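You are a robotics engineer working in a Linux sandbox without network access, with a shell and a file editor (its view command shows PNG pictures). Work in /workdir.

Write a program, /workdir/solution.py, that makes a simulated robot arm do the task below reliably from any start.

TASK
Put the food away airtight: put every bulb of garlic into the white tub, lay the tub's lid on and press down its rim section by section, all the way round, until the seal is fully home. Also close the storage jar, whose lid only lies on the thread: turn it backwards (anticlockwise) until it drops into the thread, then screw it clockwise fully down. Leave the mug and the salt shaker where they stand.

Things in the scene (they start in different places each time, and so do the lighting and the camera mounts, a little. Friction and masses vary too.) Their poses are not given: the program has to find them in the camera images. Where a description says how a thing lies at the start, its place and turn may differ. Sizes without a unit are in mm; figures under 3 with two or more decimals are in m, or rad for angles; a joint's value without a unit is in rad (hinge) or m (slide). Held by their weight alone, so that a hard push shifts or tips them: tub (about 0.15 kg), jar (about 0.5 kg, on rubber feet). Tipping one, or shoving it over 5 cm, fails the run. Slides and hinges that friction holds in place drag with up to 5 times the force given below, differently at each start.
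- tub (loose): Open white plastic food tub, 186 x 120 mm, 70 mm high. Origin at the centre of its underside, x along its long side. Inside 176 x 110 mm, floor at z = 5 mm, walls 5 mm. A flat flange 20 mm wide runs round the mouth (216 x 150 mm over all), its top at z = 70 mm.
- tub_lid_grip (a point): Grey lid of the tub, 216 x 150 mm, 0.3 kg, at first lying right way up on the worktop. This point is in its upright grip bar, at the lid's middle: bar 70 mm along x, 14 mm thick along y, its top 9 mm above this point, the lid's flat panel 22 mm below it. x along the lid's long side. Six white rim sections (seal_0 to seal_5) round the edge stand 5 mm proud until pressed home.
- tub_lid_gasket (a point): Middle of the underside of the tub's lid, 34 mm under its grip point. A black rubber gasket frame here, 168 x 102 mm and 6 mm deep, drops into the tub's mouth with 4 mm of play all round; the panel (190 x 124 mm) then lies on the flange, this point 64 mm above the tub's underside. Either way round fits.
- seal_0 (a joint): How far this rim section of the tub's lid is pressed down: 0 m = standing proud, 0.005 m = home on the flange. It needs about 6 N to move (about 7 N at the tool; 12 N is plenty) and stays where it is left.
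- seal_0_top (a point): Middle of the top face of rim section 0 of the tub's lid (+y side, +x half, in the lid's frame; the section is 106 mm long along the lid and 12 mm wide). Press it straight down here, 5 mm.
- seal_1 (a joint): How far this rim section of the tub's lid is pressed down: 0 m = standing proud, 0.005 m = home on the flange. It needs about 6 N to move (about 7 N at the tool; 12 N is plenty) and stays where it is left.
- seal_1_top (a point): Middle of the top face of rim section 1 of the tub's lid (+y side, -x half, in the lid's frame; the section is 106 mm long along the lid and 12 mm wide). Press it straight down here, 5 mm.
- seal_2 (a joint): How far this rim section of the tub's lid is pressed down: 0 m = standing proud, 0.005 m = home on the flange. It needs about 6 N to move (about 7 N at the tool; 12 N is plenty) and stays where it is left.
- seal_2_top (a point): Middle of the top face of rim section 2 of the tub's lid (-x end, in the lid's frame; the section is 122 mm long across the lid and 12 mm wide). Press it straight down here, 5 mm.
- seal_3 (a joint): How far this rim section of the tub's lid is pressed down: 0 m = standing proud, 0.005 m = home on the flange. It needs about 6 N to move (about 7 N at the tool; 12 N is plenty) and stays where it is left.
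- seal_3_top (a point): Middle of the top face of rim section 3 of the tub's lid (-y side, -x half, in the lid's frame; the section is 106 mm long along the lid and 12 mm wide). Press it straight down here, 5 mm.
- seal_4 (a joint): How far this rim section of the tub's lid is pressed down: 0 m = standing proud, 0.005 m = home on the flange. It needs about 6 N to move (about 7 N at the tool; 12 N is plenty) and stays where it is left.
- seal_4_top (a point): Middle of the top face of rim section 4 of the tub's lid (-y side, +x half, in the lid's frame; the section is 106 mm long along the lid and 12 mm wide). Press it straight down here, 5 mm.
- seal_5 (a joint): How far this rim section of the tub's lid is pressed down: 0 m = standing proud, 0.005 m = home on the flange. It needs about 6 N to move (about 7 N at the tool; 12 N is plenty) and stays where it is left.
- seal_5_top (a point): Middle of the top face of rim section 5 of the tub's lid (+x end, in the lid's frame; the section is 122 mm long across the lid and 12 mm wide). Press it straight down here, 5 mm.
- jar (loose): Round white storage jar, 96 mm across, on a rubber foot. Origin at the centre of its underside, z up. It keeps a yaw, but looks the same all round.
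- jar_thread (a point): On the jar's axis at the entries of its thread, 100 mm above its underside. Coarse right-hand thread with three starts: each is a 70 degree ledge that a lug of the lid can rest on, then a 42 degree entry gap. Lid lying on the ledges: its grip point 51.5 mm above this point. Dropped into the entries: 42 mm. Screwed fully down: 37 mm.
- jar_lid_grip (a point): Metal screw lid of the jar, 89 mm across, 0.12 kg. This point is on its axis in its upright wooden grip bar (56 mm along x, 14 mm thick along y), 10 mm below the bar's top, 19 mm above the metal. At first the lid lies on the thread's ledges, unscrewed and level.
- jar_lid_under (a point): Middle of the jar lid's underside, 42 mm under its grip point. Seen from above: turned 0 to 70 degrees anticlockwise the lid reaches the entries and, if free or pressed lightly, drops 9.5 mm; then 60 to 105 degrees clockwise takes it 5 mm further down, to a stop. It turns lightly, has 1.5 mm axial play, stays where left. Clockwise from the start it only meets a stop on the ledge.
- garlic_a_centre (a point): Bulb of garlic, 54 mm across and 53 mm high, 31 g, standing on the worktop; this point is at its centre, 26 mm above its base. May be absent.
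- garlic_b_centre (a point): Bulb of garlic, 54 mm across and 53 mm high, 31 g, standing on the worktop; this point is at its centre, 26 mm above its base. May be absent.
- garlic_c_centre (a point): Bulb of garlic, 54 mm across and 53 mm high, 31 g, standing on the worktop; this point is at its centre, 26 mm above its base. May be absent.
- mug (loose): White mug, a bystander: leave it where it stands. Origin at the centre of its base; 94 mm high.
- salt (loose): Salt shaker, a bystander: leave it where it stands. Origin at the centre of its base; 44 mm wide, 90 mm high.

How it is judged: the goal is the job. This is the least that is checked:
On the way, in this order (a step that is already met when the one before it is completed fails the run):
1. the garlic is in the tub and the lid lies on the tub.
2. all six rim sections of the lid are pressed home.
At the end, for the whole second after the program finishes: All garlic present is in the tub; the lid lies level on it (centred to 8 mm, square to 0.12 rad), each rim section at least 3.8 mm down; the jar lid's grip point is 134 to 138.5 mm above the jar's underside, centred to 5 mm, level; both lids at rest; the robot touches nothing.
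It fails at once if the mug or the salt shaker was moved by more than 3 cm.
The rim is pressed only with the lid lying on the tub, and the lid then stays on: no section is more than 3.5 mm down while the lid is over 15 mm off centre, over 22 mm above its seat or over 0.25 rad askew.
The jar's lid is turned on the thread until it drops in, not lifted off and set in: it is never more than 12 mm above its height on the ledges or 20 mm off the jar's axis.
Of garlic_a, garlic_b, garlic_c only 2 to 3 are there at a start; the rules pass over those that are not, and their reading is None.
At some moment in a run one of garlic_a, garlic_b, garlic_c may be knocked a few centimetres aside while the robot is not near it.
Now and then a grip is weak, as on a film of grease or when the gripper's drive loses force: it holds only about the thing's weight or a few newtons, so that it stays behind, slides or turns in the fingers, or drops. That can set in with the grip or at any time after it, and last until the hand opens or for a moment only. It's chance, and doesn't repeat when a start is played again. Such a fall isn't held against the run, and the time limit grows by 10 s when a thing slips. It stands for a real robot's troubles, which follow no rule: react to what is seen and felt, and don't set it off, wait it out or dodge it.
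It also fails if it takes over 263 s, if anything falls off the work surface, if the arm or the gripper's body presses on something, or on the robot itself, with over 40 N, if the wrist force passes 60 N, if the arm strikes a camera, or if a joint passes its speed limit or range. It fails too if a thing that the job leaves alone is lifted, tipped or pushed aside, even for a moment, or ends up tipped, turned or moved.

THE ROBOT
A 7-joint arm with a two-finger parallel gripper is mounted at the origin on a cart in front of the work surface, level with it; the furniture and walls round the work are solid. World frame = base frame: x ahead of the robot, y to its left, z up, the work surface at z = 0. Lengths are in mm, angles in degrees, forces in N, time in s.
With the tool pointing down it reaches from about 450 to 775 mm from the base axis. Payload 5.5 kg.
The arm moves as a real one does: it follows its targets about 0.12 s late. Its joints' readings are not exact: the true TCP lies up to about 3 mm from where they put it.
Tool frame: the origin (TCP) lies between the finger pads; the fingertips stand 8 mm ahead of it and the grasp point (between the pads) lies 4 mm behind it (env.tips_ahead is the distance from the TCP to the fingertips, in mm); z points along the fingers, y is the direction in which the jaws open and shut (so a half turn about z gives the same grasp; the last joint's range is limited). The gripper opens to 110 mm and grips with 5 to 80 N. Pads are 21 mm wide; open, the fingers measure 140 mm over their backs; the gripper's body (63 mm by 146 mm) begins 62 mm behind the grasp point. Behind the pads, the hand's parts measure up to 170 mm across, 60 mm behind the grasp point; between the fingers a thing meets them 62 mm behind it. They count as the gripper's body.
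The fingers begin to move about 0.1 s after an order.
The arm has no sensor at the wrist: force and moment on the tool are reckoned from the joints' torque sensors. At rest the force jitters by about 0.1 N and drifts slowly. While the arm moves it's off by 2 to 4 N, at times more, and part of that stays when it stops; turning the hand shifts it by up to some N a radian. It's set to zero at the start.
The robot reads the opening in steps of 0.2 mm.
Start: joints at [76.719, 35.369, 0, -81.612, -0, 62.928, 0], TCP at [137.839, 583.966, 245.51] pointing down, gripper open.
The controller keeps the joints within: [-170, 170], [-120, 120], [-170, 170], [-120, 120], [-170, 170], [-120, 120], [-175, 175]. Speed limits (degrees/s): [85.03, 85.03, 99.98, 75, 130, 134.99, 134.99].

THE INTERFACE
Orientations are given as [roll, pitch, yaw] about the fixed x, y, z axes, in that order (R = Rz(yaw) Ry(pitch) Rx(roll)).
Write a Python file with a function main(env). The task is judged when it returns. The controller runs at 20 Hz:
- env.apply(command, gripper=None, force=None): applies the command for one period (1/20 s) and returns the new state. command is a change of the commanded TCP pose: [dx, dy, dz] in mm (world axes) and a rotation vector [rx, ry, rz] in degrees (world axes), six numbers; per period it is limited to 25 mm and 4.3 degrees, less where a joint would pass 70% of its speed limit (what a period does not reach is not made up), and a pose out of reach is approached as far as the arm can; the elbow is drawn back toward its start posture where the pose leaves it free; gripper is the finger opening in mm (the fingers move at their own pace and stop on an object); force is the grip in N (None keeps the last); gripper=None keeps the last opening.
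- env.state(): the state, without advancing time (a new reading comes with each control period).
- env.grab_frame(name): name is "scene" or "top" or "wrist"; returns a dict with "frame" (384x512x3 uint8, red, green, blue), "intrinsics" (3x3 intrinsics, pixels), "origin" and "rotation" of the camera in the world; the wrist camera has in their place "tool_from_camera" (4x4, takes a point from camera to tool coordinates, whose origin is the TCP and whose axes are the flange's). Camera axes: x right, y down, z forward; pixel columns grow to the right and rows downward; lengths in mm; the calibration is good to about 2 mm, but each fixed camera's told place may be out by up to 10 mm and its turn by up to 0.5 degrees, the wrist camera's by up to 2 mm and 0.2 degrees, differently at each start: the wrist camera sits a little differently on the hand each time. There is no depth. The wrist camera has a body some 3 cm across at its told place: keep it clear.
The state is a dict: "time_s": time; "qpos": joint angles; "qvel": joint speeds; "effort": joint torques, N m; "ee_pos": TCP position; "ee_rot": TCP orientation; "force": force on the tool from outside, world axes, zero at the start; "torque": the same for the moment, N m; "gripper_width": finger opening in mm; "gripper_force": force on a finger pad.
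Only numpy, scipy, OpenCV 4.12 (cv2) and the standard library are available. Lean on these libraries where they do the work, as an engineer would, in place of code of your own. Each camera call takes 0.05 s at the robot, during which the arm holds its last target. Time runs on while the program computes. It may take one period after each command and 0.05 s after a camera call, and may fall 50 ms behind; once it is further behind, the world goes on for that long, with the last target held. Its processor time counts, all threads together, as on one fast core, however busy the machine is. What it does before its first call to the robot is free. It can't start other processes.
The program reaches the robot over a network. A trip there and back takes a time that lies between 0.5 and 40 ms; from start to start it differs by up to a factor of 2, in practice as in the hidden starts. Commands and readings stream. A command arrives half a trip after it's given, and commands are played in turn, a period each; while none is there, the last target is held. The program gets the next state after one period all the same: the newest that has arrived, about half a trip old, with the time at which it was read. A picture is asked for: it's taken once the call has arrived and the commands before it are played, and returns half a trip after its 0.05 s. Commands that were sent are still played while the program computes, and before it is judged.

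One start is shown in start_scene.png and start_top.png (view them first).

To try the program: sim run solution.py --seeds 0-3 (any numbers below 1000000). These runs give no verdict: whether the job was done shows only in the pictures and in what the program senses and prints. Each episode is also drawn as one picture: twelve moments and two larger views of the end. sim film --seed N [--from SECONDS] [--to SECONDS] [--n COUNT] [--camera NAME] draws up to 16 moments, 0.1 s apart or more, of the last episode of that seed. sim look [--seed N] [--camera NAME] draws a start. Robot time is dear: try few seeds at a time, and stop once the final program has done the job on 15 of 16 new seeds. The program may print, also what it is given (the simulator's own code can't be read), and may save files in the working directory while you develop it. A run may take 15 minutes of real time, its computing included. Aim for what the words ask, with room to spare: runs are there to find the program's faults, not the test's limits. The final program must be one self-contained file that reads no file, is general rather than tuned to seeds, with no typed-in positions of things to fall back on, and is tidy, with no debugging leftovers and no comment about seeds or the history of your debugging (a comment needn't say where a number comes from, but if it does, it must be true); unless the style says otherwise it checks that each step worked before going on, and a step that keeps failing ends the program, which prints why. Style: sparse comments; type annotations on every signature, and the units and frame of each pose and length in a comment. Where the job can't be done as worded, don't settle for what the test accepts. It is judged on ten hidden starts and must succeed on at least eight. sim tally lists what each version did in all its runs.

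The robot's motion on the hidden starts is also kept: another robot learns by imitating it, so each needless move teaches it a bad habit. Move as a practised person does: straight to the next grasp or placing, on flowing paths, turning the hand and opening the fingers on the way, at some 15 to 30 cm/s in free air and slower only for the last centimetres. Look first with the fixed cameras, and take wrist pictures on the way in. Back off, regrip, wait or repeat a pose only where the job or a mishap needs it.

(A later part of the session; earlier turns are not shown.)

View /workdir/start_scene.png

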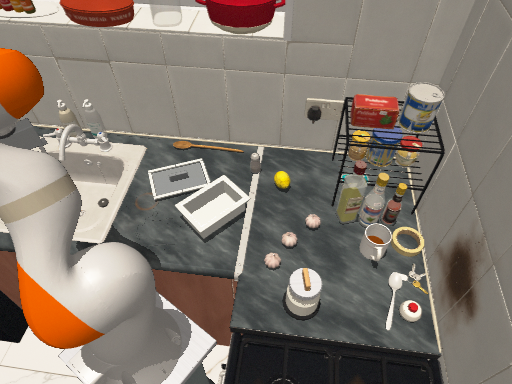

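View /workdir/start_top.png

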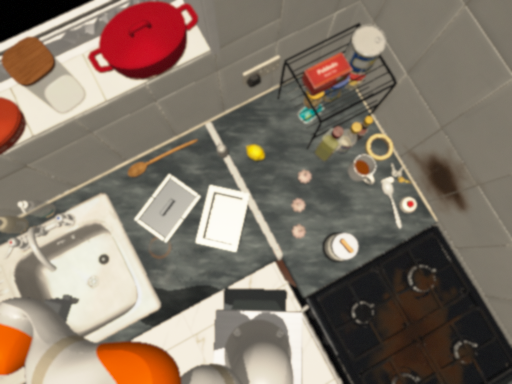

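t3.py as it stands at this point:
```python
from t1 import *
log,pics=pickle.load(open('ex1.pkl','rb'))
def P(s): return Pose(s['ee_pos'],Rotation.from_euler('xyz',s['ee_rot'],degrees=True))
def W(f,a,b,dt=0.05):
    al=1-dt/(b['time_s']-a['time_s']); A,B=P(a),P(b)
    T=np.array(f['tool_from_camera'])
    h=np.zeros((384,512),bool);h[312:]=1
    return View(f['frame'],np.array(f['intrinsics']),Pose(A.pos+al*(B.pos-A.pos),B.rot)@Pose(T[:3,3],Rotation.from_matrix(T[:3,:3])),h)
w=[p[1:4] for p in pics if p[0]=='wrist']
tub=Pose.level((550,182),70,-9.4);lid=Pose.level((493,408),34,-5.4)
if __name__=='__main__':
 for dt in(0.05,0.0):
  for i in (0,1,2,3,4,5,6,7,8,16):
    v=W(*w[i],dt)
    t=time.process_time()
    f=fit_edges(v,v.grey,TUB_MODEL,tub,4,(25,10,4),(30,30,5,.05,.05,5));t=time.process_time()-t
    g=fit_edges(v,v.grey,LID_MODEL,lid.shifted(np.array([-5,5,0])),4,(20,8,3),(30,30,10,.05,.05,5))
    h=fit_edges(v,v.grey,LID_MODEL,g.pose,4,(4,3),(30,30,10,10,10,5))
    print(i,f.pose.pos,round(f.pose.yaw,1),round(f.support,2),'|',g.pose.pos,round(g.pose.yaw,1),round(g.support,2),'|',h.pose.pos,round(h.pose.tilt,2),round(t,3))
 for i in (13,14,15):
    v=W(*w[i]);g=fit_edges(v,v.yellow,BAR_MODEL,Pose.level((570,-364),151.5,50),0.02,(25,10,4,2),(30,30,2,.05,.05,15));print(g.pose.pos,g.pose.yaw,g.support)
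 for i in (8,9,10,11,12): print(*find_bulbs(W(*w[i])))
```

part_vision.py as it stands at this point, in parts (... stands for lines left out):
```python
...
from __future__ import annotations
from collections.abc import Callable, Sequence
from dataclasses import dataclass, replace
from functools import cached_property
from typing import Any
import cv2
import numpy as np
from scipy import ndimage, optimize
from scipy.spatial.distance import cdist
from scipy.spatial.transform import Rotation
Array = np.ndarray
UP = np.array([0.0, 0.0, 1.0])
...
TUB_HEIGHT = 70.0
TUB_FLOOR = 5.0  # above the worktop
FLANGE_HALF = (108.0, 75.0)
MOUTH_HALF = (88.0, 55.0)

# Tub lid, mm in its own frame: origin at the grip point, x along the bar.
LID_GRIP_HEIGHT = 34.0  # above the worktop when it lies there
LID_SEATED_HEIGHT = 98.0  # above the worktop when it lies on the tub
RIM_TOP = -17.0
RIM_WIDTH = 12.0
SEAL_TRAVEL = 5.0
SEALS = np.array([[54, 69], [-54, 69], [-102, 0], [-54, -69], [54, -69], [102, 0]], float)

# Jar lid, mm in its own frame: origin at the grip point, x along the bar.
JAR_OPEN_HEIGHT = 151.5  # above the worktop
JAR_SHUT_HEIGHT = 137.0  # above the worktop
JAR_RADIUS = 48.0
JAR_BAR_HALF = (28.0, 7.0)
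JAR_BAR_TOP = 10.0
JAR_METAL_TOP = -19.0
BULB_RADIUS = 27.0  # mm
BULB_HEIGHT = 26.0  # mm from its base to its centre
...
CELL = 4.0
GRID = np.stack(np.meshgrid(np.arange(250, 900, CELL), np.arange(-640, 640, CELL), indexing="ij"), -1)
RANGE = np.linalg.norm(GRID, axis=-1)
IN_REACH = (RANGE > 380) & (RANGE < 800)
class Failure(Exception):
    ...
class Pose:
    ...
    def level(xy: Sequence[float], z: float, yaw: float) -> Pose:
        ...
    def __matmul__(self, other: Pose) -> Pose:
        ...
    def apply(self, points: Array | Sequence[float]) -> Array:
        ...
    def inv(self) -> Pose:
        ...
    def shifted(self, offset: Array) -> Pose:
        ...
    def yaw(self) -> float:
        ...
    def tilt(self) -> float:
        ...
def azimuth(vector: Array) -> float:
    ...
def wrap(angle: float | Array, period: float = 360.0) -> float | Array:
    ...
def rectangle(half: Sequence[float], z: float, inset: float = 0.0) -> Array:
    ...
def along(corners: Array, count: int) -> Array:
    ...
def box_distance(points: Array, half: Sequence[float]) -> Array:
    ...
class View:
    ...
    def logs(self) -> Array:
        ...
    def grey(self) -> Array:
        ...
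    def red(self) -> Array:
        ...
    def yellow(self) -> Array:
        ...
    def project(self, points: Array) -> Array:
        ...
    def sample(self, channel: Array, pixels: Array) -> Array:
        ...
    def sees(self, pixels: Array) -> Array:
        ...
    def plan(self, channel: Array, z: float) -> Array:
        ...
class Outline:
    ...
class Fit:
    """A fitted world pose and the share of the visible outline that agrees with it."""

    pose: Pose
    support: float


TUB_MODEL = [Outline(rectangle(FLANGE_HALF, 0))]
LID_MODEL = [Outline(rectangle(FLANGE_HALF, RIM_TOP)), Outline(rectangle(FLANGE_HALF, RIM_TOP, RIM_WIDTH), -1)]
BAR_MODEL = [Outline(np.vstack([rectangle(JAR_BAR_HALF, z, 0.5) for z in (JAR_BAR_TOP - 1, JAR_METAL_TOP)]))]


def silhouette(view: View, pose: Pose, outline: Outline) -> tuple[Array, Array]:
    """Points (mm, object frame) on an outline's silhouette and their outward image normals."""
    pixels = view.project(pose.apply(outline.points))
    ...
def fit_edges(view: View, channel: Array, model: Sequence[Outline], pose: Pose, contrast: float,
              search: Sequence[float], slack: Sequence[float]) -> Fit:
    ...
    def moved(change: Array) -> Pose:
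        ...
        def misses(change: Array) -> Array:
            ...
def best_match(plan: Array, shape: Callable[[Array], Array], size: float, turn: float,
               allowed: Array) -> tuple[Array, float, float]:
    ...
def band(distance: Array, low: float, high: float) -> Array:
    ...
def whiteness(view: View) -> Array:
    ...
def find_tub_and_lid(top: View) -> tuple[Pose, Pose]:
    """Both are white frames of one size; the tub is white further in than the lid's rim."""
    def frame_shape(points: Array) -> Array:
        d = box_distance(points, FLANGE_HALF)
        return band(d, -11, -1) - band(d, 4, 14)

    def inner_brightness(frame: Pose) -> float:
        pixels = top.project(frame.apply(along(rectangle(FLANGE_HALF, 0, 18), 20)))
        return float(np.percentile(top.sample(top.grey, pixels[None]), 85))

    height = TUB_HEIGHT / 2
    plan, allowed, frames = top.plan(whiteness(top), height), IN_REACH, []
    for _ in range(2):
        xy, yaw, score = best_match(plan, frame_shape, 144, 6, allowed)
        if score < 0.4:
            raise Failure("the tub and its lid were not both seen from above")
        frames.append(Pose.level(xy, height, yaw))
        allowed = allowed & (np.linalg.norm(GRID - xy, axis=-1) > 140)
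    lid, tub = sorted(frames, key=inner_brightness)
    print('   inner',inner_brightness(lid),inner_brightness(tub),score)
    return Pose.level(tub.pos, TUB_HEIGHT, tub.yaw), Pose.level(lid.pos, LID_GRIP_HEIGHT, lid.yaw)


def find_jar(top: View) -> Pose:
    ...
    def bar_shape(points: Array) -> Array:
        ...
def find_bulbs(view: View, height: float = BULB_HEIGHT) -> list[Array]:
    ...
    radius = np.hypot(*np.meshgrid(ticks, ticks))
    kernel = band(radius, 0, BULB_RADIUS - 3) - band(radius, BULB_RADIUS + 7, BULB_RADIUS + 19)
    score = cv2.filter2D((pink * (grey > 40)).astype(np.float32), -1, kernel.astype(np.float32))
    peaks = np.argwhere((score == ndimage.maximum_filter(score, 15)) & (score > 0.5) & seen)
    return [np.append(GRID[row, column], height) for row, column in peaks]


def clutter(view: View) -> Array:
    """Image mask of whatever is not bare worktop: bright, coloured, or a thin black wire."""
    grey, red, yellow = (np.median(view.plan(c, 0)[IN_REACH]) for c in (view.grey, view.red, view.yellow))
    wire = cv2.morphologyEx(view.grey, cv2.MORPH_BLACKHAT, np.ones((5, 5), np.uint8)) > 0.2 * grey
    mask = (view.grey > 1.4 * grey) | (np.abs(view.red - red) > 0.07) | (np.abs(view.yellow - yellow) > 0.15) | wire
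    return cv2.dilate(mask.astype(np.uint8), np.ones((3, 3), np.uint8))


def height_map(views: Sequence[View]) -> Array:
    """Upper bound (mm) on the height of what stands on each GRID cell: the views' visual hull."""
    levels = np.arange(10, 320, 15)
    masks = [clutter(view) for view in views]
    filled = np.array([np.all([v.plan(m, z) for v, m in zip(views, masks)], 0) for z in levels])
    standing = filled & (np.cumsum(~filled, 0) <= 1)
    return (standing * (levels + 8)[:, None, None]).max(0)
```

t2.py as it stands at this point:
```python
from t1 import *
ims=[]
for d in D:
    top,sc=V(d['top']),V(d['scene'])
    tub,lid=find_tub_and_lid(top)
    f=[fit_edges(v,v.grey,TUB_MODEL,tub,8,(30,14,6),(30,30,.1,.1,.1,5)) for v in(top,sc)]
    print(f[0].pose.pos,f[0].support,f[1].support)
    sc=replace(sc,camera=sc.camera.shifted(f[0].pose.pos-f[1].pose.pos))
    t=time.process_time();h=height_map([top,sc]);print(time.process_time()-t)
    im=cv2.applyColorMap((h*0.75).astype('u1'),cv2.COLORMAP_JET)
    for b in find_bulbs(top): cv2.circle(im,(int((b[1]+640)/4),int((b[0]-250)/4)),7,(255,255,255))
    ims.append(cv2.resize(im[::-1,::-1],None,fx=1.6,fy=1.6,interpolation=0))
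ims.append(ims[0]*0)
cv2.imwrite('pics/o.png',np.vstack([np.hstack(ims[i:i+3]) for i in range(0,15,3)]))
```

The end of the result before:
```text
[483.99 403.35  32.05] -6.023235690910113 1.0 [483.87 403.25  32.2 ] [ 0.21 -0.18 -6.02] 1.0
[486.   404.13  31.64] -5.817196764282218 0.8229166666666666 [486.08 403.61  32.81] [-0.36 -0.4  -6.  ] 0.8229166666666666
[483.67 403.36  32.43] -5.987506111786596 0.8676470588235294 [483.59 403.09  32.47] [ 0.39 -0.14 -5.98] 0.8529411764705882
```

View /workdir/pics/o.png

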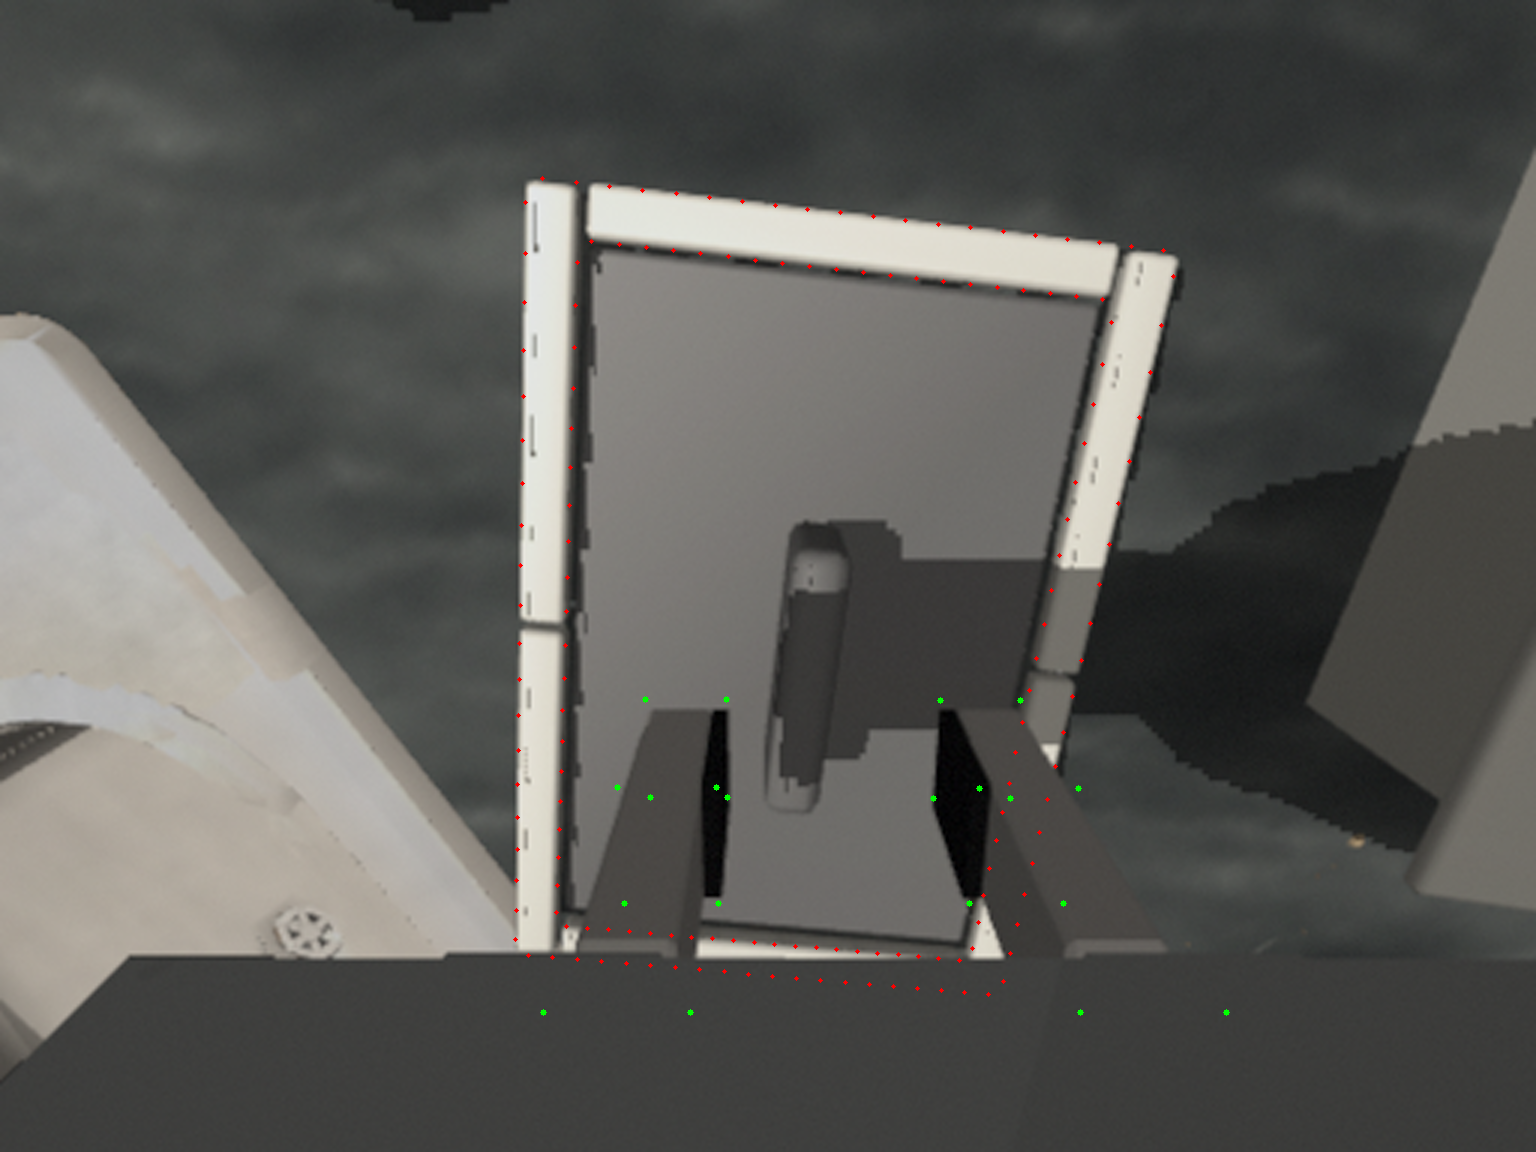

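```bash
cd /workdir; python3 - <<'E'
s=open('part_vision.py').read()
s=s.replace("    print('   inner',inner_brightness(lid),inner_brightness(tub),score)\n","")
s=s.replace("RIM_TOP = -17.0","RIM_TOP = -15.5")
s=s.replace("LID_MODEL = [Outline(rectangle(FLANGE_HALF, RIM_TOP)), Outline(rectangle(FLANGE_HALF, RIM_TOP, RIM_WIDTH), -1)]","LID_MODEL = [Outline(rectangle(FLANGE_HALF, RIM_TOP))]\nBULB_MODEL = [Outline(Rotation.create_group(\"I\").apply([[4, 9, 23.5]]))]")
a=s.index('def clutter'); b=s.index('def height_map')
s=s[:a]+'''def clutter(view: View) -> Array:
    """Image mask of things that may stand up: broad bright or coloured patches, thin black wires."""
    grey, red, yellow = (np.median(view.plan(c, 0)[IN_REACH]) for c in (view.grey, view.red, view.yellow))
    solid = (view.grey > 1.4 * grey) | (np.abs(view.red - red) > 0.07) | (np.abs(view.yellow - yellow) > 0.15)
    solid = cv2.morphologyEx(solid.astype(np.uint8), cv2.MORPH_CLOSE, np.ones((3, 3), np.uint8))
    solid = cv2.morphologyEx(solid, cv2.MORPH_OPEN, cv2.getStructuringElement(cv2.MORPH_ELLIPSE, (11, 11)))
    wire = cv2.morphologyEx(view.grey, cv2.MORPH_BLACKHAT, np.ones((5, 5), np.uint8)) > 0.2 * grey
    wire = cv2.dilate((wire & (view.grey < 0.75 * grey)).astype(np.uint8), np.ones((3, 3), np.uint8))
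    return cv2.dilate(solid | wire, np.ones((3, 3), np.uint8))


'''+s[b:]
open('part_vision.py','w').write(s)
E
python3 t2.py >/dev/null
cat > part_motion.py <<'E'


# ---------------------------------------------------------------- motion

PERIOD = 0.05  # s
FREE_SPEED = 260.0  # mm/s
RADIAL_SPEED = 160.0  # mm/s; the elbow is the slow joint
TURN_SPEED = 65.0  # degrees/s
ACCELERATION = 700.0  # mm/s^2
DOWN = Rotation.from_euler("y", 180, degrees=True)  # the tool's orientation at heading 0

# Hand, mm in the tool frame.
TIPS_AHEAD = 8.0
FINGER_WIDTH = 21.0
FINGER_THICKNESS = 15.0
BODY_HALF = (31.5, 73.0)
BODY_BEHIND = 64.0


def hand_pose(xy: Sequence[float], z: float, heading: float) -> Pose:
    """World pose of the TCP with the tool pointing down."""
    return Pose.level(xy, z, heading) @ Pose(np.zeros(3), DOWN)


def at_height(pose: Pose, z: float) -> Pose:
    return pose.shifted((z - pose.pos[2]) * UP)


def rounded(knots: Array, bend: float) -> Array:
    """Dense points on a polyline whose corners are cut, from at most bend mm either side."""
    lengths = np.linalg.norm(np.diff(knots[:, :3], axis=0), axis=1) + 1e-6
    shares = np.minimum(bend / lengths, 0.5)
    shares[[0, -1]] = np.minimum(bend / lengths[[0, -1]], 1.0)
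    u = np.linspace(0, 1, 40, endpoint=False)[:, None]
    pieces, start = [], knots[0]
    for i in range(1, len(knots) - 1):
        entry = knots[i] + shares[i - 1] * (knots[i - 1] - knots[i])
        leave = knots[i] + shares[i] * (knots[i + 1] - knots[i])
        pieces += [np.linspace(start, entry, 100), (1 - u) ** 2 * entry + 2 * u * (1 - u) * knots[i] + u ** 2 * leave]
        start = leave
    points = np.vstack(pieces + [np.linspace(start, knots[-1], 100)])
    return points[np.append(True, np.linalg.norm(np.diff(points, axis=0), axis=1) > 1e-5)]


class Arm:
    """Streams smooth tool motions and keeps the commanded TCP pose and the newest state."""

    def __init__(self, env: Any) -> None:
        self.env = env
        self.state = env.state()
        self.target = self.pose
        self.speed = 0.0  # mm/s along the path last followed
        self.opening = self.width
        self.grip_force = 20.0

    @property
    def pose(self) -> Pose:
        return Pose(np.array(self.state["ee_pos"]), Rotation.from_euler("xyz", self.state["ee_rot"], degrees=True))

    @property
    def heading(self) -> float:
        return azimuth(-self.target.rot.as_matrix()[:, 0])

    @property
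    def width(self) -> float:
        return float(self.state["gripper_width"])

    @property
    def lift(self) -> float:
        """Upward force on the tool."""
        return float(self.state["force"][2])

    def step(self, target: Pose) -> None:
        turn = (target.rot * self.target.rot.inv()).as_rotvec(degrees=True)
        command = np.concatenate([target.pos - self.target.pos, turn])
        self.state = self.env.apply(command, gripper=self.opening, force=self.grip_force)
        self.target = target

    def hold(self, seconds: float) -> None:
        self.speed = 0.0
        for _ in range(round(seconds / PERIOD)):
            self.step(self.target)

    def glide(self, path: Sequence[Pose], speed: float = FREE_SPEED, bend: float = 60.0,
              creep: tuple[float, float] = (0.0, 60.0), until: Callable[[], bool] | None = None) -> bool:
        """Follow TCP poses with rounded corners; True if until() cut the move short.

        creep is the length (mm) and speed (mm/s) of a slow last stretch.
        """
        knots = np.array([[*p.pos, *(p.rot * DOWN.inv()).as_rotvec(degrees=True)] for p in (self.target, *path)])
        points = rounded(knots, bend)
        if len(points) < 3:
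            return False
        moves = np.diff(points, axis=0)
        lengths = np.linalg.norm(moves[:, :3], axis=1)
        costs = np.max([lengths, np.linalg.norm(moves[:, 3:], axis=1) * FREE_SPEED / TURN_SPEED,
                        np.abs(np.diff(np.linalg.norm(points[:, :2], axis=1))) * FREE_SPEED / RADIAL_SPEED], 0)
        s = np.append(0, np.cumsum(costs))
        curvature = np.linalg.norm(np.diff(moves[:, :3] / costs[:, None], axis=0), axis=1) / costs[1:]
        squared = np.concatenate([[self.speed ** 2], 1.5 * ACCELERATION / (curvature + 1e-9), [0]])
        squared = np.minimum(squared, np.where(s[-1] - s < creep[0], creep[1], speed) ** 2)
        gain = 2 * ACCELERATION * s
        squared = np.minimum.accumulate(squared - gain) + gain
        squared = np.minimum.accumulate((squared + gain)[::-1])[::-1] - gain
        speeds = np.sqrt(np.maximum(squared, 0))
        times = np.append(0, np.cumsum(2 * costs / (speeds[1:] + speeds[:-1] + 1e-9)))
        for t in np.arange(PERIOD, times[-1] + PERIOD, PERIOD):
            point = np.array([np.interp(t, times, column) for column in points.T])
            self.step(Pose(point[:3], Rotation.from_rotvec(point[3:], degrees=True) * DOWN))
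            self.speed = float(np.interp(t, times, speeds))
            if until is not None and until():
                return True
        return False

    def near(self, pose: Pose, distance: float) -> Callable[[], bool]:
        return lambda: bool(np.linalg.norm(self.target.pos - pose.pos) < distance)

    def pushed(self, force: float) -> Callable[[], bool]:
        """A test for an upward push that much over the present reading."""
        base = self.lift
        return lambda: self.lift - base > force

    def halt(self) -> None:
        """Stop where the arm is, ahead of the targets it has yet to reach."""
        self.step(Pose(self.pose.pos, self.target.rot))
        self.speed = 0.0

    def grip(self, force: float) -> float:
        """Close the fingers and return their opening (mm) once they have stopped."""
        self.opening, self.grip_force = 0.0, force
        self.hold(0.2)
        for _ in range(20):
            before = self.width
            self.hold(PERIOD)
            if abs(self.width - before) < 0.3:
                break
        return self.width

    def release(self, opening: float) -> None:
        self.opening = opening
        self.hold(0.25)

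    def fixed_view(self, name: str) -> View:
        shot = self.env.grab_frame(name)
        camera = Pose(np.array(shot["origin"]), Rotation.from_euler("xyz", shot["rotation"], degrees=True))
        return View(shot["frame"], np.array(shot["intrinsics"]), camera)

    def wrist_view(self) -> tuple[View, Pose]:
        """A wrist picture, with the hand masked out, and the TCP pose at which it was taken."""
        before, asked = self.pose, self.state["time_s"]
        shot = self.env.grab_frame("wrist")
        self.state = self.env.state()
        share = max(0.0, 0.5 - 0.5 * PERIOD / max(self.state["time_s"] - asked, PERIOD))
        turn = (self.pose.rot * before.rot.inv()).as_rotvec()
        tool = Pose(before.pos + share * (self.pose.pos - before.pos), Rotation.from_rotvec(share * turn) * before.rot)
        mount = np.array(shot["tool_from_camera"])
        view = View(shot["frame"], np.array(shot["intrinsics"]), Pose(mount[:3, 3], Rotation.from_matrix(mount[:3, :3])))

        hidden = np.zeros(view.image.shape[:2], np.uint8)
        finger = np.vstack([rectangle((FINGER_WIDTH / 2, FINGER_THICKNESS / 2), z) for z in (TIPS_AHEAD, -BODY_BEHIND)])
        for side in (-1, 1):
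            corners = view.project(finger + [0, side * (self.width + FINGER_THICKNESS) / 2, 0])
            cv2.fillConvexPoly(hidden, cv2.convexHull(corners.astype(np.int32)), 1)
        hidden[int(view.project(np.array([-BODY_HALF[0], 0, -BODY_BEHIND]))[1]):] = 1
        return replace(view, camera=tool @ view.camera, hidden=cv2.dilate(hidden, np.ones((11, 11), np.uint8)) > 0), tool
E
python3 - <<'E'
import sys; sys.path.insert(0,'/workdir')
from t3 import *
T=np.array(w[16][0]['tool_from_camera']);vt=replace(W(*w[16]),camera=Pose(T[:3,3],Rotation.from_matrix(T[:3,:3])))
print(vt.project(np.array([-31.5,0,-64.])),vt.project(np.array([-31.5,0,-66.])))
E
```

View /workdir/pics/o.png

```text
[297.88 278.63] [298.94 283.01]
```

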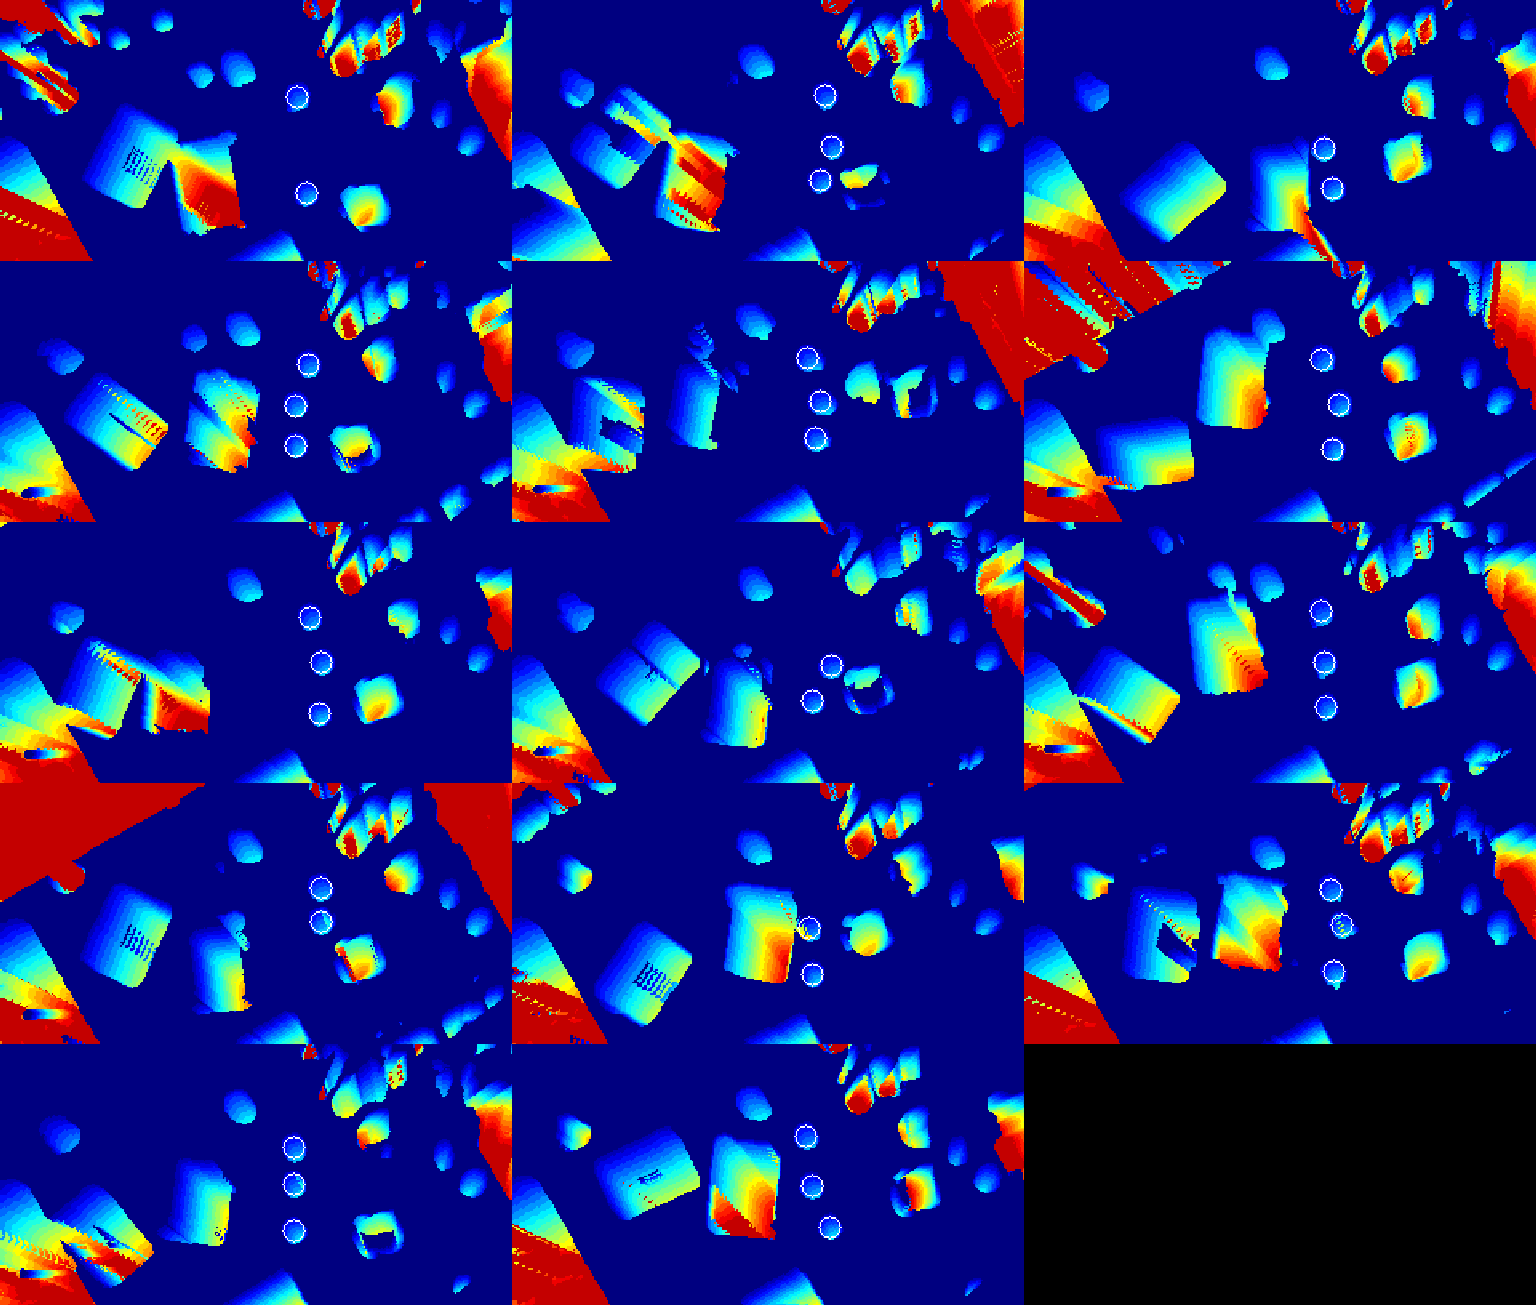

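```bash
cd /workdir; python3 - <<'E'
s=open('part_vision.py').read()
s=s.replace('''def clutter(view: View) -> Array:
    """Image mask of things that may stand up: broad bright or coloured patches, thin black wires."""''','''def clutter(view: View, narrowest: int) -> Array:
    """Image mask of thin black wires and of bright or coloured patches at least narrowest pixels wide."""''')
s=s.replace("view.grey > 1.4 * grey","view.grey > 1.3 * grey").replace("MORPH_ELLIPSE, (11, 11)","MORPH_ELLIPSE, (narrowest, narrowest)")
s=s.replace("def height_map(views: Sequence[View])","def height_map(top: View, scene: View)").replace('''    masks = [clutter(view) for view in views]
    filled = np.array([np.all([v.plan(m, z) for v, m in zip(views, masks)], 0) for z in levels])
''','''    above, aside = clutter(top, 11), clutter(scene, 1)
    filled = np.array([top.plan(above, z) & scene.plan(aside, z) for z in levels]) > 0
''')
open('part_vision.py','w').write(s)
s=open('part_motion.py').read()
s=s.replace("hidden[int(view.project(np.array([-BODY_HALF[0], 0, -BODY_BEHIND]))[1]):] = 1","hidden[BODY_ROW:] = 1").replace("BODY_BEHIND = 64.0\n","BODY_BEHIND = 64.0\nCAMERA_POS = (-78.0, 12.0, -130.0)\nCAMERA_RADIUS = 22.0\nBODY_ROW = 312  # the hand's body fills the wrist picture below this pixel row\n")
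open('part_motion.py','w').write(s)
E
sed -i 's/height_map(\[top,sc\])/height_map(top,sc)/' t2.py
cat > part_task.py <<'E'


# ---------------------------------------------------------------- the job

ATTEMPTS = 4
TRAVEL_HEIGHT = 140.0  # mm, TCP over the worktop
BULB_OPENING = 76.0  # mm
BAR_OPENING = 40.0  # mm
LEVEL = (0.05, 0.05)  # degrees of slack about x and y for a thing that stands level


def ring(centre: Array, radius: float, height: float) -> Array:
    """Obstacle points (mm, world) round the top of an upright cylinder."""
    angles = np.linspace(0, 2 * np.pi, 32, endpoint=False)
    return np.column_stack([centre[0] + radius * np.cos(angles), centre[1] + radius * np.sin(angles), np.full(32, height)])


def hand_room(hand: Pose, opening: float, obstacles: Array) -> float:
    """Clearance of a hand lowered to a world pose from obstacle tops (mm, world); 1 is ample."""
    local = hand.inv().apply(obstacles)
    beside = np.abs(local[:, :2]) - [0, (opening + FINGER_THICKNESS) / 2]
    fingers = np.maximum(box_distance(beside, (FINGER_WIDTH / 2, FINGER_THICKNESS / 2)), local[:, 2] - TIPS_AHEAD)
    body = np.maximum(box_distance(local, BODY_HALF), local[:, 2] + BODY_BEHIND)
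    camera = np.maximum(np.linalg.norm(local[:, :2] - CAMERA_POS[:2], axis=1), local[:, 2] - CAMERA_POS[2]) - CAMERA_RADIUS
    return float(min(fingers.min() / 16, body.min() / 20, camera.min() / 35, 1.0))


class Job:
    """What is known of the scene (world poses, mm) and the steps of the task."""

    def __init__(self, env: Any) -> None:
        self.arm = Arm(env)
        top, scene = self.arm.fixed_view("top"), self.arm.fixed_view("scene")
        tub, self.lid = find_tub_and_lid(top)
        sightings = [fit_edges(view, view.grey, TUB_MODEL, tub, 8, (35, 14, 6), (30, 30, 0.1, *LEVEL, 5)).pose
                     for view in (top, scene)]
        self.tub = sightings[0]
        self.camera_shift = {"top": np.zeros(3), "scene": self.tub.pos - sightings[1].pos}
        self.jar = find_jar(top)
        self.loose = find_bulbs(top)
        self.packed: list[Array] = []
        self.bulb_count = len(self.loose)
        if not 2 <= self.bulb_count <= 3:
            raise Failure(f"expected 2 or 3 bulbs of garlic but saw {self.bulb_count}")

        heights = height_map(top, replace(scene, camera=scene.camera.shifted(self.camera_shift["scene"])))
        points = np.column_stack([GRID[heights > 0], heights[heights > 0]])
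        unknown = cdist(points[:, :2], np.array(self.loose)[:, :2]).min(1) > BULB_RADIUS + 18
        for frame in (self.tub, self.lid):
            unknown &= box_distance(frame.inv().apply(points), FLANGE_HALF) > 20
        self.clutter = points[unknown]

    def fixed_view(self, name: str) -> View:
        view = self.arm.fixed_view(name)
        return replace(view, camera=view.camera.shifted(self.camera_shift[name]))

    def tub_heading(self) -> float:
        radial = azimuth(self.tub.pos)
        return radial + wrap(self.tub.yaw - radial, 180)

    def in_tub(self, point: Array) -> bool:
        return bool(box_distance(self.tub.inv().apply(point), MOUTH_HALF) < 0)

    def refit_tub(self, view: View, search: Sequence[float] = (12, 5, 2)) -> bool:
        fit = fit_edges(view, view.grey, TUB_MODEL, self.tub, 4, search, (20, 20, 2, *LEVEL, 5))
        DBG('tub', fit.pose.pos, fit.pose.yaw, fit.support)
        if fit.support > 0.55:
            self.tub = fit.pose
        return fit.support > 0.55

    def fly_over_tub(self) -> None:
        """On the way to the garlic, measure the tub and correct the fixed cameras by it."""
        over = hand_pose(self.tub.pos, 200, self.tub_heading())
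        self.arm.opening = BULB_OPENING
        onward = hand_pose(np.mean(self.loose, 0), TRAVEL_HEIGHT, self.tub_heading())
        self.arm.glide([over, onward], until=self.arm.near(over, 70))
        coarse = self.tub
        if not self.refit_tub(self.arm.wrist_view()[0], (30, 12, 4, 2)):
            raise Failure("the wrist camera did not find the tub")
        shift = (self.tub.pos - coarse.pos) * [1, 1, 0]
        self.camera_shift = {name: old + shift for name, old in self.camera_shift.items()}
        self.lid, self.jar = self.lid.shifted(shift), self.jar.shifted(shift)
        self.loose = [bulb + shift for bulb in self.loose]
        self.clutter = self.clutter + shift

    # ---- garlic

    def bulbs_seen(self, view: View) -> list[Array]:
        """World centres (mm) of the bulbs in a wrist picture."""
        bulbs = []
        for rough in find_bulbs(view):
            rough[2] += TUB_FLOOR * self.in_tub(rough)
            fit = fit_edges(view, view.red, BULB_MODEL, Pose.level(rough, rough[2], 0), 0.008, (8, 4), (10, 10, 0.1, *LEVEL, 0.05))
            bulbs.append(fit.pose.pos)
            DBG('  bulb', rough, fit.pose.pos, fit.support)
        return bulbs

    def plan_grasp(self, bulb: Array) -> tuple[Pose, float]:
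        """The TCP pose for a bulb that keeps the hand clear with least turning, and its merit."""
        others = [b for b in self.loose + self.packed if np.linalg.norm(b - bulb) > BULB_RADIUS]
        obstacles = np.vstack([self.clutter[np.linalg.norm(self.clutter[:, :2] - bulb[:2], axis=1) < 150],
                               ring(self.jar.pos, JAR_RADIUS, JAR_OPEN_HEIGHT + JAR_METAL_TOP),
                               ring(self.jar.pos, JAR_BAR_HALF[0], JAR_OPEN_HEIGHT + JAR_BAR_TOP),
                               *(self.tub.apply(along(rectangle(half, 0), 30)) for half in (FLANGE_HALF, MOUTH_HALF)),
                               *(ring(b, BULB_RADIUS, 2 * BULB_HEIGHT) for b in others)])
        turns = np.arange(-110, 111, 10)
        grasps = [hand_pose(bulb, bulb[2] - 2, self.tub_heading() + turn) for turn in turns]
        merits = np.array([hand_room(grasp, BULB_OPENING, obstacles) for grasp in grasps]) - np.abs(turns) / 300
        return grasps[merits.argmax()], float(merits.max())

    def pick_bulb(self, bulb: Array) -> bool:
        arm = self.arm
        grasp, _ = self.plan_grasp(bulb)
        above = at_height(grasp, TRAVEL_HEIGHT)
        arm.opening = BULB_OPENING
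        arm.glide([above, grasp], until=arm.near(above, 55))
        seen = [b for b in self.bulbs_seen(arm.wrist_view()[0]) if self.in_tub(b) == self.in_tub(bulb)]
        self.loose = [b for b in self.loose if b is not bulb]
        if not seen or cdist([bulb], seen).min() > 70:
            return False
        bulb = seen[cdist([bulb], seen).argmin()]
        grasp, merit = self.plan_grasp(bulb)
        DBG('grasp', grasp.pos, azimuth(-grasp.rot.as_matrix()[:,0]), merit)
        if arm.glide([at_height(grasp, TRAVEL_HEIGHT), grasp], creep=(25, 90), until=arm.pushed(9)):
            arm.halt()
            return False
        return 40 < arm.grip(15) < 62

    def free_spot(self) -> tuple[Pose, float]:
        """TCP pose for the next bulb, as far toward an end of the tub as fits, and the gap (mm) it leaves."""
        reach = 58 if self.bulb_count > 2 else 42
        offsets = np.arange(-reach, reach + 1.0)
        spots = self.tub.apply(offsets[:, None] * [1, 0, 0])
        gaps = np.full(len(spots), 20.0)
        for bulb in self.packed:
            gaps = np.minimum(gaps, np.linalg.norm(spots[:, :2] - bulb[:2], axis=1) - 2 * BULB_RADIUS)
        best = np.argmax(gaps + 0.01 * np.abs(offsets))
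        return hand_pose(spots[best], TUB_FLOOR + BULB_HEIGHT - 0.5, self.tub_heading()), float(gaps[best])

    def place_bulb(self) -> bool:
        arm = self.arm
        held, spot = arm.width, self.free_spot()[0]
        pushed = arm.pushed(9)
        if arm.glide([at_height(arm.target, TRAVEL_HEIGHT), at_height(spot, TRAVEL_HEIGHT), spot], creep=(25, 80),
                     until=lambda: arm.width < 35 or pushed()):
            arm.halt()
        arm.hold(0.1)
        if arm.width < 35:
            return False
        arm.release(held + 9)
        return True

    def rise_and_look(self, toward: Array, height: float) -> View:
        """Lift the hand, starting to curve toward a world point (mm), and take a wrist picture."""
        arm = self.arm
        up = at_height(arm.target, height)
        arm.glide([up, Pose(np.append(toward[:2], height), up.rot)], bend=40, until=lambda: arm.target.pos[2] > height - 15)
        return arm.wrist_view()[0]

    def search_bulbs(self) -> None:
        """Find every bulb again after a mishap."""
        arm = self.arm
        arm.opening = BULB_OPENING
        arm.glide([at_height(arm.target, 220)])
        for vantage in (None, hand_pose(self.tub.pos, 240, self.tub_heading()), hand_pose(self.lid.pos, 240, self.tub_heading())):
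            if vantage is not None:
                arm.glide([vantage])
            arm.hold(0.4)
            view = arm.wrist_view()[0]
            self.refit_tub(view)
            bulbs = self.bulbs_seen(view)
            for name in ("scene", "top"):
                bulbs += [b for b in find_bulbs(self.fixed_view(name))
                          if not self.in_tub(b) and all(np.linalg.norm(b - known) > 40 for known in bulbs)]
            if len(bulbs) == self.bulb_count:
                self.packed = [b for b in bulbs if self.in_tub(b)]
                self.loose = [b for b in bulbs if not self.in_tub(b)]
                return
        raise Failure(f"found {len(bulbs)} of the {self.bulb_count} bulbs of garlic")

    def pack_garlic(self) -> None:
        for _ in range(self.bulb_count + 2 * ATTEMPTS):
            if not self.loose:
                return
            bulb = max(self.loose, key=lambda b: self.plan_grasp(b)[1])
            if self.pick_bulb(bulb) and self.place_bulb():
                view = self.rise_and_look(self.loose[0] if self.loose else self.lid.pos, TRAVEL_HEIGHT + 10)
                self.refit_tub(view)
                self.packed = [b for b in self.bulbs_seen(view) if self.in_tub(b)]
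                DBG('packed', [self.tub.inv().apply(b)[:2] for b in self.packed])
                if len(self.packed) + len(self.loose) == self.bulb_count:
                    continue
            print("A bulb is not where it should be; looking for it.")
            self.search_bulbs()
        raise Failure("the garlic could not be put into the tub")

    # ---- tub lid

    def lid_grasp(self) -> Pose:
        """World TCP pose on the lid's bar, the way round that is nearer to the tub's heading."""
        flip = 180 * (abs(wrap(self.lid.yaw - self.tub_heading())) > 90)
        return self.lid @ hand_pose((0, 0), -7, flip)

    def pick_lid(self) -> bool:
        arm = self.arm
        grasp = self.lid_grasp()
        above = at_height(grasp, TRAVEL_HEIGHT + 10)
        arm.opening = BAR_OPENING
        arm.glide([above, grasp], until=arm.near(above, 40))
        view = arm.wrist_view()[0]
        fit = fit_edges(view, view.grey, LID_MODEL, self.lid, 4, (20, 8, 3, 2), (20, 20, 2, *LEVEL, 8))
        DBG('lid', fit.pose.pos, fit.pose.yaw, fit.support)
        if fit.support < 0.55:
            return False
        self.lid = fit.pose
        grasp = self.lid_grasp()
        if arm.glide([at_height(grasp, arm.target.pos[2] - 15), grasp], creep=(25, 80), until=arm.pushed(9)):
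            arm.halt()
            return False
        return 11 < arm.grip(40) < 18

    def lay_lid(self) -> bool:
        arm = self.arm
        in_hand = arm.target.inv() @ self.lid
        seat = Pose.level(self.tub.pos, self.tub.pos[2] - TUB_HEIGHT + LID_SEATED_HEIGHT,
                          self.lid.yaw + wrap(self.tub.yaw - self.lid.yaw, 180))
        down = seat @ in_hand.inv()
        above = at_height(down, TRAVEL_HEIGHT + 5)
        arrived = arm.near(above, 20)
        arm.glide([at_height(arm.target, above.pos[2]), above, down], speed=220, bend=35, until=lambda: arm.width < 9 or arrived())
        if arm.width < 9:
            return False
        view, tool = arm.wrist_view()
        fit = fit_edges(view, view.grey, LID_MODEL, tool @ in_hand, 4, (12, 5, 2, 2), (5, 5, 8, 3, 8, 3))
        DBG('in hand', in_hand.pos, (tool.inv() @ fit.pose).pos, ((tool @ in_hand).rot.inv()*fit.pose.rot).as_rotvec(degrees=True), fit.support)
        if fit.support < 0.55:
            return False
        down = seat.shifted(0.5 * UP) @ fit.pose.inv() @ tool
        pushed = arm.pushed(10)
        if arm.glide([down.shifted(28 * UP), down], creep=(10, 20), until=lambda: arm.width < 9 or pushed()):
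            arm.halt()
        arm.hold(0.1)
        self.lid = arm.pose @ tool.inv() @ fit.pose
        arm.release(BAR_OPENING)
        return True

    def lid_seated(self) -> bool:
        offset = self.tub.inv().apply(self.lid.pos) - (LID_SEATED_HEIGHT - TUB_HEIGHT) * UP
        DBG('seated', offset, self.lid.tilt, wrap(self.lid.yaw - self.tub.yaw, 180))
        return bool(np.all(np.abs(offset) < (5.5, 5.5, 3)) and self.lid.tilt < 1.8
                    and abs(wrap(self.lid.yaw - self.tub.yaw, 180)) < 5)

    def cover_tub(self) -> None:
        for _ in range(ATTEMPTS):
            if self.pick_lid() and self.lay_lid():
                self.arm.glide([at_height(self.arm.target, 135)])
                view = self.arm.wrist_view()[0]
                fit = fit_edges(view, view.grey, LID_MODEL, self.lid, 4, (8, 3, 2), (5, 5, 5, 3, 3, 3))
                self.lid = fit.pose
                if fit.support > 0.55 and self.lid_seated():
                    return
            raise Failure('lid')
        raise Failure("the lid could not be laid on the tub")

    def press_rim(self) -> None:
        arm = self.arm
        arm.opening, arm.grip_force = 0.0, 20.0
        lid = Pose.level(self.lid.pos, self.lid.pos[2], self.lid.yaw)
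        for seal in SEALS:
            top = hand_pose(lid.apply([*seal, 0]), lid.pos[2] + RIM_TOP + TIPS_AHEAD, arm.heading)
            clear = max(arm.target.pos[2], top.pos[2] + 16)
            arm.glide([at_height(arm.target, clear), at_height(top, clear), top.shifted(3 * UP)], bend=15)
            DBG('press', top.pos)
            arm.glide([top.shifted(-10 * UP)], speed=8, until=arm.pushed(12))
            arm.hold(0.2)

    def close_jar(self) -> None:
        arm = self.arm
        radial = azimuth(self.jar.pos)
        heading = radial - 10 + wrap(self.jar.yaw - radial + 10, 180)
        above = hand_pose(self.jar.pos, 245, heading)
        arm.opening = BAR_OPENING
        arm.glide([at_height(arm.target, 200), above, at_height(above, 180)], until=arm.near(above, 35))
        for search, z in (((25, 10, 4, 2), 200), ((6, 3, 2), 180)):
            view = arm.wrist_view()[0]
            fit = fit_edges(view, view.yellow, BAR_MODEL, self.jar, 0.02, search, (20, 20, 1, *LEVEL, 15))
            DBG('jar', fit.pose.pos, fit.pose.yaw, fit.support)
            self.jar = fit.pose
            heading += wrap(self.jar.yaw - heading, 180)
            arm.glide([hand_pose(self.jar.pos, z, heading)])
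        arm.opening = 24
        z0 = JAR_OPEN_HEIGHT + JAR_METAL_TOP + TIPS_AHEAD
        arm.glide([hand_pose(self.jar.pos, z0 + 4, heading)])
        arm.hold(0.2)
        base = arm.lift
        arm.glide([hand_pose(self.jar.pos, z0 - 5, heading)], speed=5, until=arm.pushed(3))
        arm.hold(0.3)
        DBG('grip', arm.grip(30))
        arm.wrist_view()
        z = arm.target.pos[2]
        t0 = arm.state['torque'][2]
        for sign, n in ((1, 110), (-1, 130)):
            for i in range(n):
                heading += sign * 1.0
                z += np.clip((arm.lift - base - 4) * 0.03, -0.5, 0.5)
                arm.step(hand_pose(self.jar.pos, z, heading))
                if abs(arm.state['torque'][2] - t0) > 0.35: break
            arm.wrist_view()
            arm.glide([hand_pose(self.jar.pos, z, heading - sign * 4)]); heading -= sign*4
            arm.hold(0.3)
        arm.release(BAR_OPENING)
        arm.glide([at_height(arm.target, 200)])
        arm.wrist_view()


def main(env: Any) -> None:
    cv2.setNumThreads(1)
    try:
        job = Job(env)
        job.fly_over_tub()
        job.pack_garlic()
        job.cover_tub()
        job.press_rim()
        job.close_jar()
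    except Failure as failure:
        print(f"Stopped: {failure}.")
E
cat > harness.py <<'E'

# ---- dev harness
import pickle as _pk, time as _tm, traceback as _tb
np.set_printoptions(suppress=True,linewidth=200,precision=2)
_main=main
_E=None
def DBG(*a):
    print('%.2f'%_E.s['time_s'],*[round(x,2) if isinstance(x,float) else x for x in a]); _E.marks.append((len(_E.log),a[0]))
class _Env:
    def __init__(s,e): s.e=e;s.log=[];s.pics=[];s.marks=[];s.tips_ahead=8.;s.s=e.state();s.cmd=np.array(s.s['ee_pos'],float);s.hook=None
    def state(s): return s.e.state()
    def apply(s,c,gripper=None,force=None):
        if s.hook: c,gripper,force=s.hook(s,c,gripper,force)
        s.s=s.e.apply(c,gripper=gripper,force=force); s.cmd=s.cmd+c[:3]; s.log.append((s.cmd,np.array(c),gripper,s.s)); return s.s
    def grab_frame(s,n):
        a=s.e.state();f=s.e.grab_frame(n);s.pics.append((n,f,a,s.e.state(),len(s.log)));return f
HOOK=None
def main(env):
    global _E
    _E=_Env(env); _E.hook=HOOK
    try: _main(_E)
    except Exception: print(_tb.format_exc()[-1500:])
    finally:
        for n in ('wrist','scene','top'): _E.grab_frame(n)
        k='%d_%d'%tuple(abs(_E.pics[0][1]['origin'][:2]*10)); print('log',k)
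        _pk.dump((_E.log,_E.pics,_E.marks),open('/workdir/d/r%s.pkl'%k,'wb'))
E
cat > build.sh <<'E'
cd /workdir; cat part_vision.py part_motion.py part_task.py > full.py; cat full.py harness.py $1 > dev.py; grep -v '^ *DBG(' full.py > solution.py
E
sh build.sh; sim run dev.py --seeds 2
```

```text
seed 2: ran (56.49 s, 0.26 s of it while the program computed)
  peaks (forces smoothed over 0.04 s; joint_speed as a share of its limit): {'wrist_N': 28.63, 'joint_speed': 0.48}
  printed:
    2.52 tub [542.82 177.04  69.59] -9.86 0.99
    3.78   bulb [ 450. -124.   26.] [ 451.05 -121.59   26.  ] 0.75
    3.78   bulb [ 538. -136.   26.] [ 539.96 -135.06   26.  ] 0.52
    3.78 grasp [ 451.05 -121.59   24.  ] -9.86 1.0
    A bulb is not where it should be; looking for it.
    7.04 tub [545.84 176.79  69.29] -9.56 1.0
    7.04   bulb [ 450. -124.   26.] [ 450.79 -122.7    26.  ] 0.69
    7.04   bulb [ 542. -136.   26.] [ 540.39 -136.38   26.  ] 0.58
    7.53   bulb [ 450. -124.   26.] [ 450.81 -122.57   26.  ] 0.71
    7.53   bulb [ 542. -136.   26.] [ 540.27 -135.73   26.  ] 0.57
    7.53 grasp [ 450.81 -122.57   24.  ] -9.56 1.0
    12.39 tub [543.07 176.93  70.02] -9.77 1.0
    12.39   bulb [486. 188.  31.] [488.51 187.46  31.  ] 0.63
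    12.39 packed [array([-55.55,   1.12])]
    13.56   bulb [490. 184.  31.] [491.07 185.08  31.  ] 0.78
    13.56   bulb [ 538. -132.   26.] [ 542.   -130.56   26.  ] 0.93
    13.56   bulb [ 650. -104.   26.] [ 650.84 -105.     26.  ] 0.54
    13.56 grasp [ 650.84 -105.     24.  ] 30.23 0.44
    18.27 tub [542.99 177.63  69.55] -9.68 0.9
    18.27   bulb [494. 188.  31.] [489.87 186.7   31.  ] 0.79
    18.27   bulb [598. 168.  31.] [601.21 167.65  31.  ] 0.52
    18.27 packed [array([-53.89,   0.01]), array([59.06, -0.04])]
    19.32   bulb [ 542. -136.   26.] [ 541.6  -133.64   26.  ] 0.51
    19.32   bulb [602. 180.  31.] [600.69 180.74  31.  ] 0.16
    19.32 grasp [ 541.6  -133.64   24.  ] -39.68 0.37
    24.13 tub [542.85 177.92  69.34] -9.76 0.98
    24.13   bulb [482. 188.  31.] [489.85 187.88  31.  ] 0.76
    24.13   bulb [546. 180.  31.] [547.53 178.5   31.  ] 0.7
    24.13   bulb [598. 168.  31.] [599.73 167.71  31.  ] 0.64
    24.13 packed [array([-53.93,   0.83]), array([4.51, 1.36]), array([57.78, -0.42])]
    24.94 lid [484.25 403.68  34.12] -6.0 1.0
    27.85 in hand [ 0.  0. -7.] [-0.15  3.6  -6.48] [-3.97 -0.14  0.04] 0.75
    29.62 seated [-0.82 -2.09  0.66] 0.34 -0.17
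    30.83 press [606.77 234.66  90.5 ]
    32.43 press [500.39 253.28  90.5 ]
    33.98 press [441.21 193.59  90.5 ]
    35.38 press [476.59 117.35  90.5 ]
    37.08 press [582.98  98.73  90.5 ]
    38.73 press [642.15 158.42  90.5 ]
    42.38 jar [ 564.79 -368.89  151.31] 47.51 0.88
    42.85 jar [ 565.38 -369.96  151.07] 48.83 0.86
    46.37 grip 13.79
    log 3440_371
seed 2 drawn, picture: /workdir/pics/film_16_2.png
1 run
```

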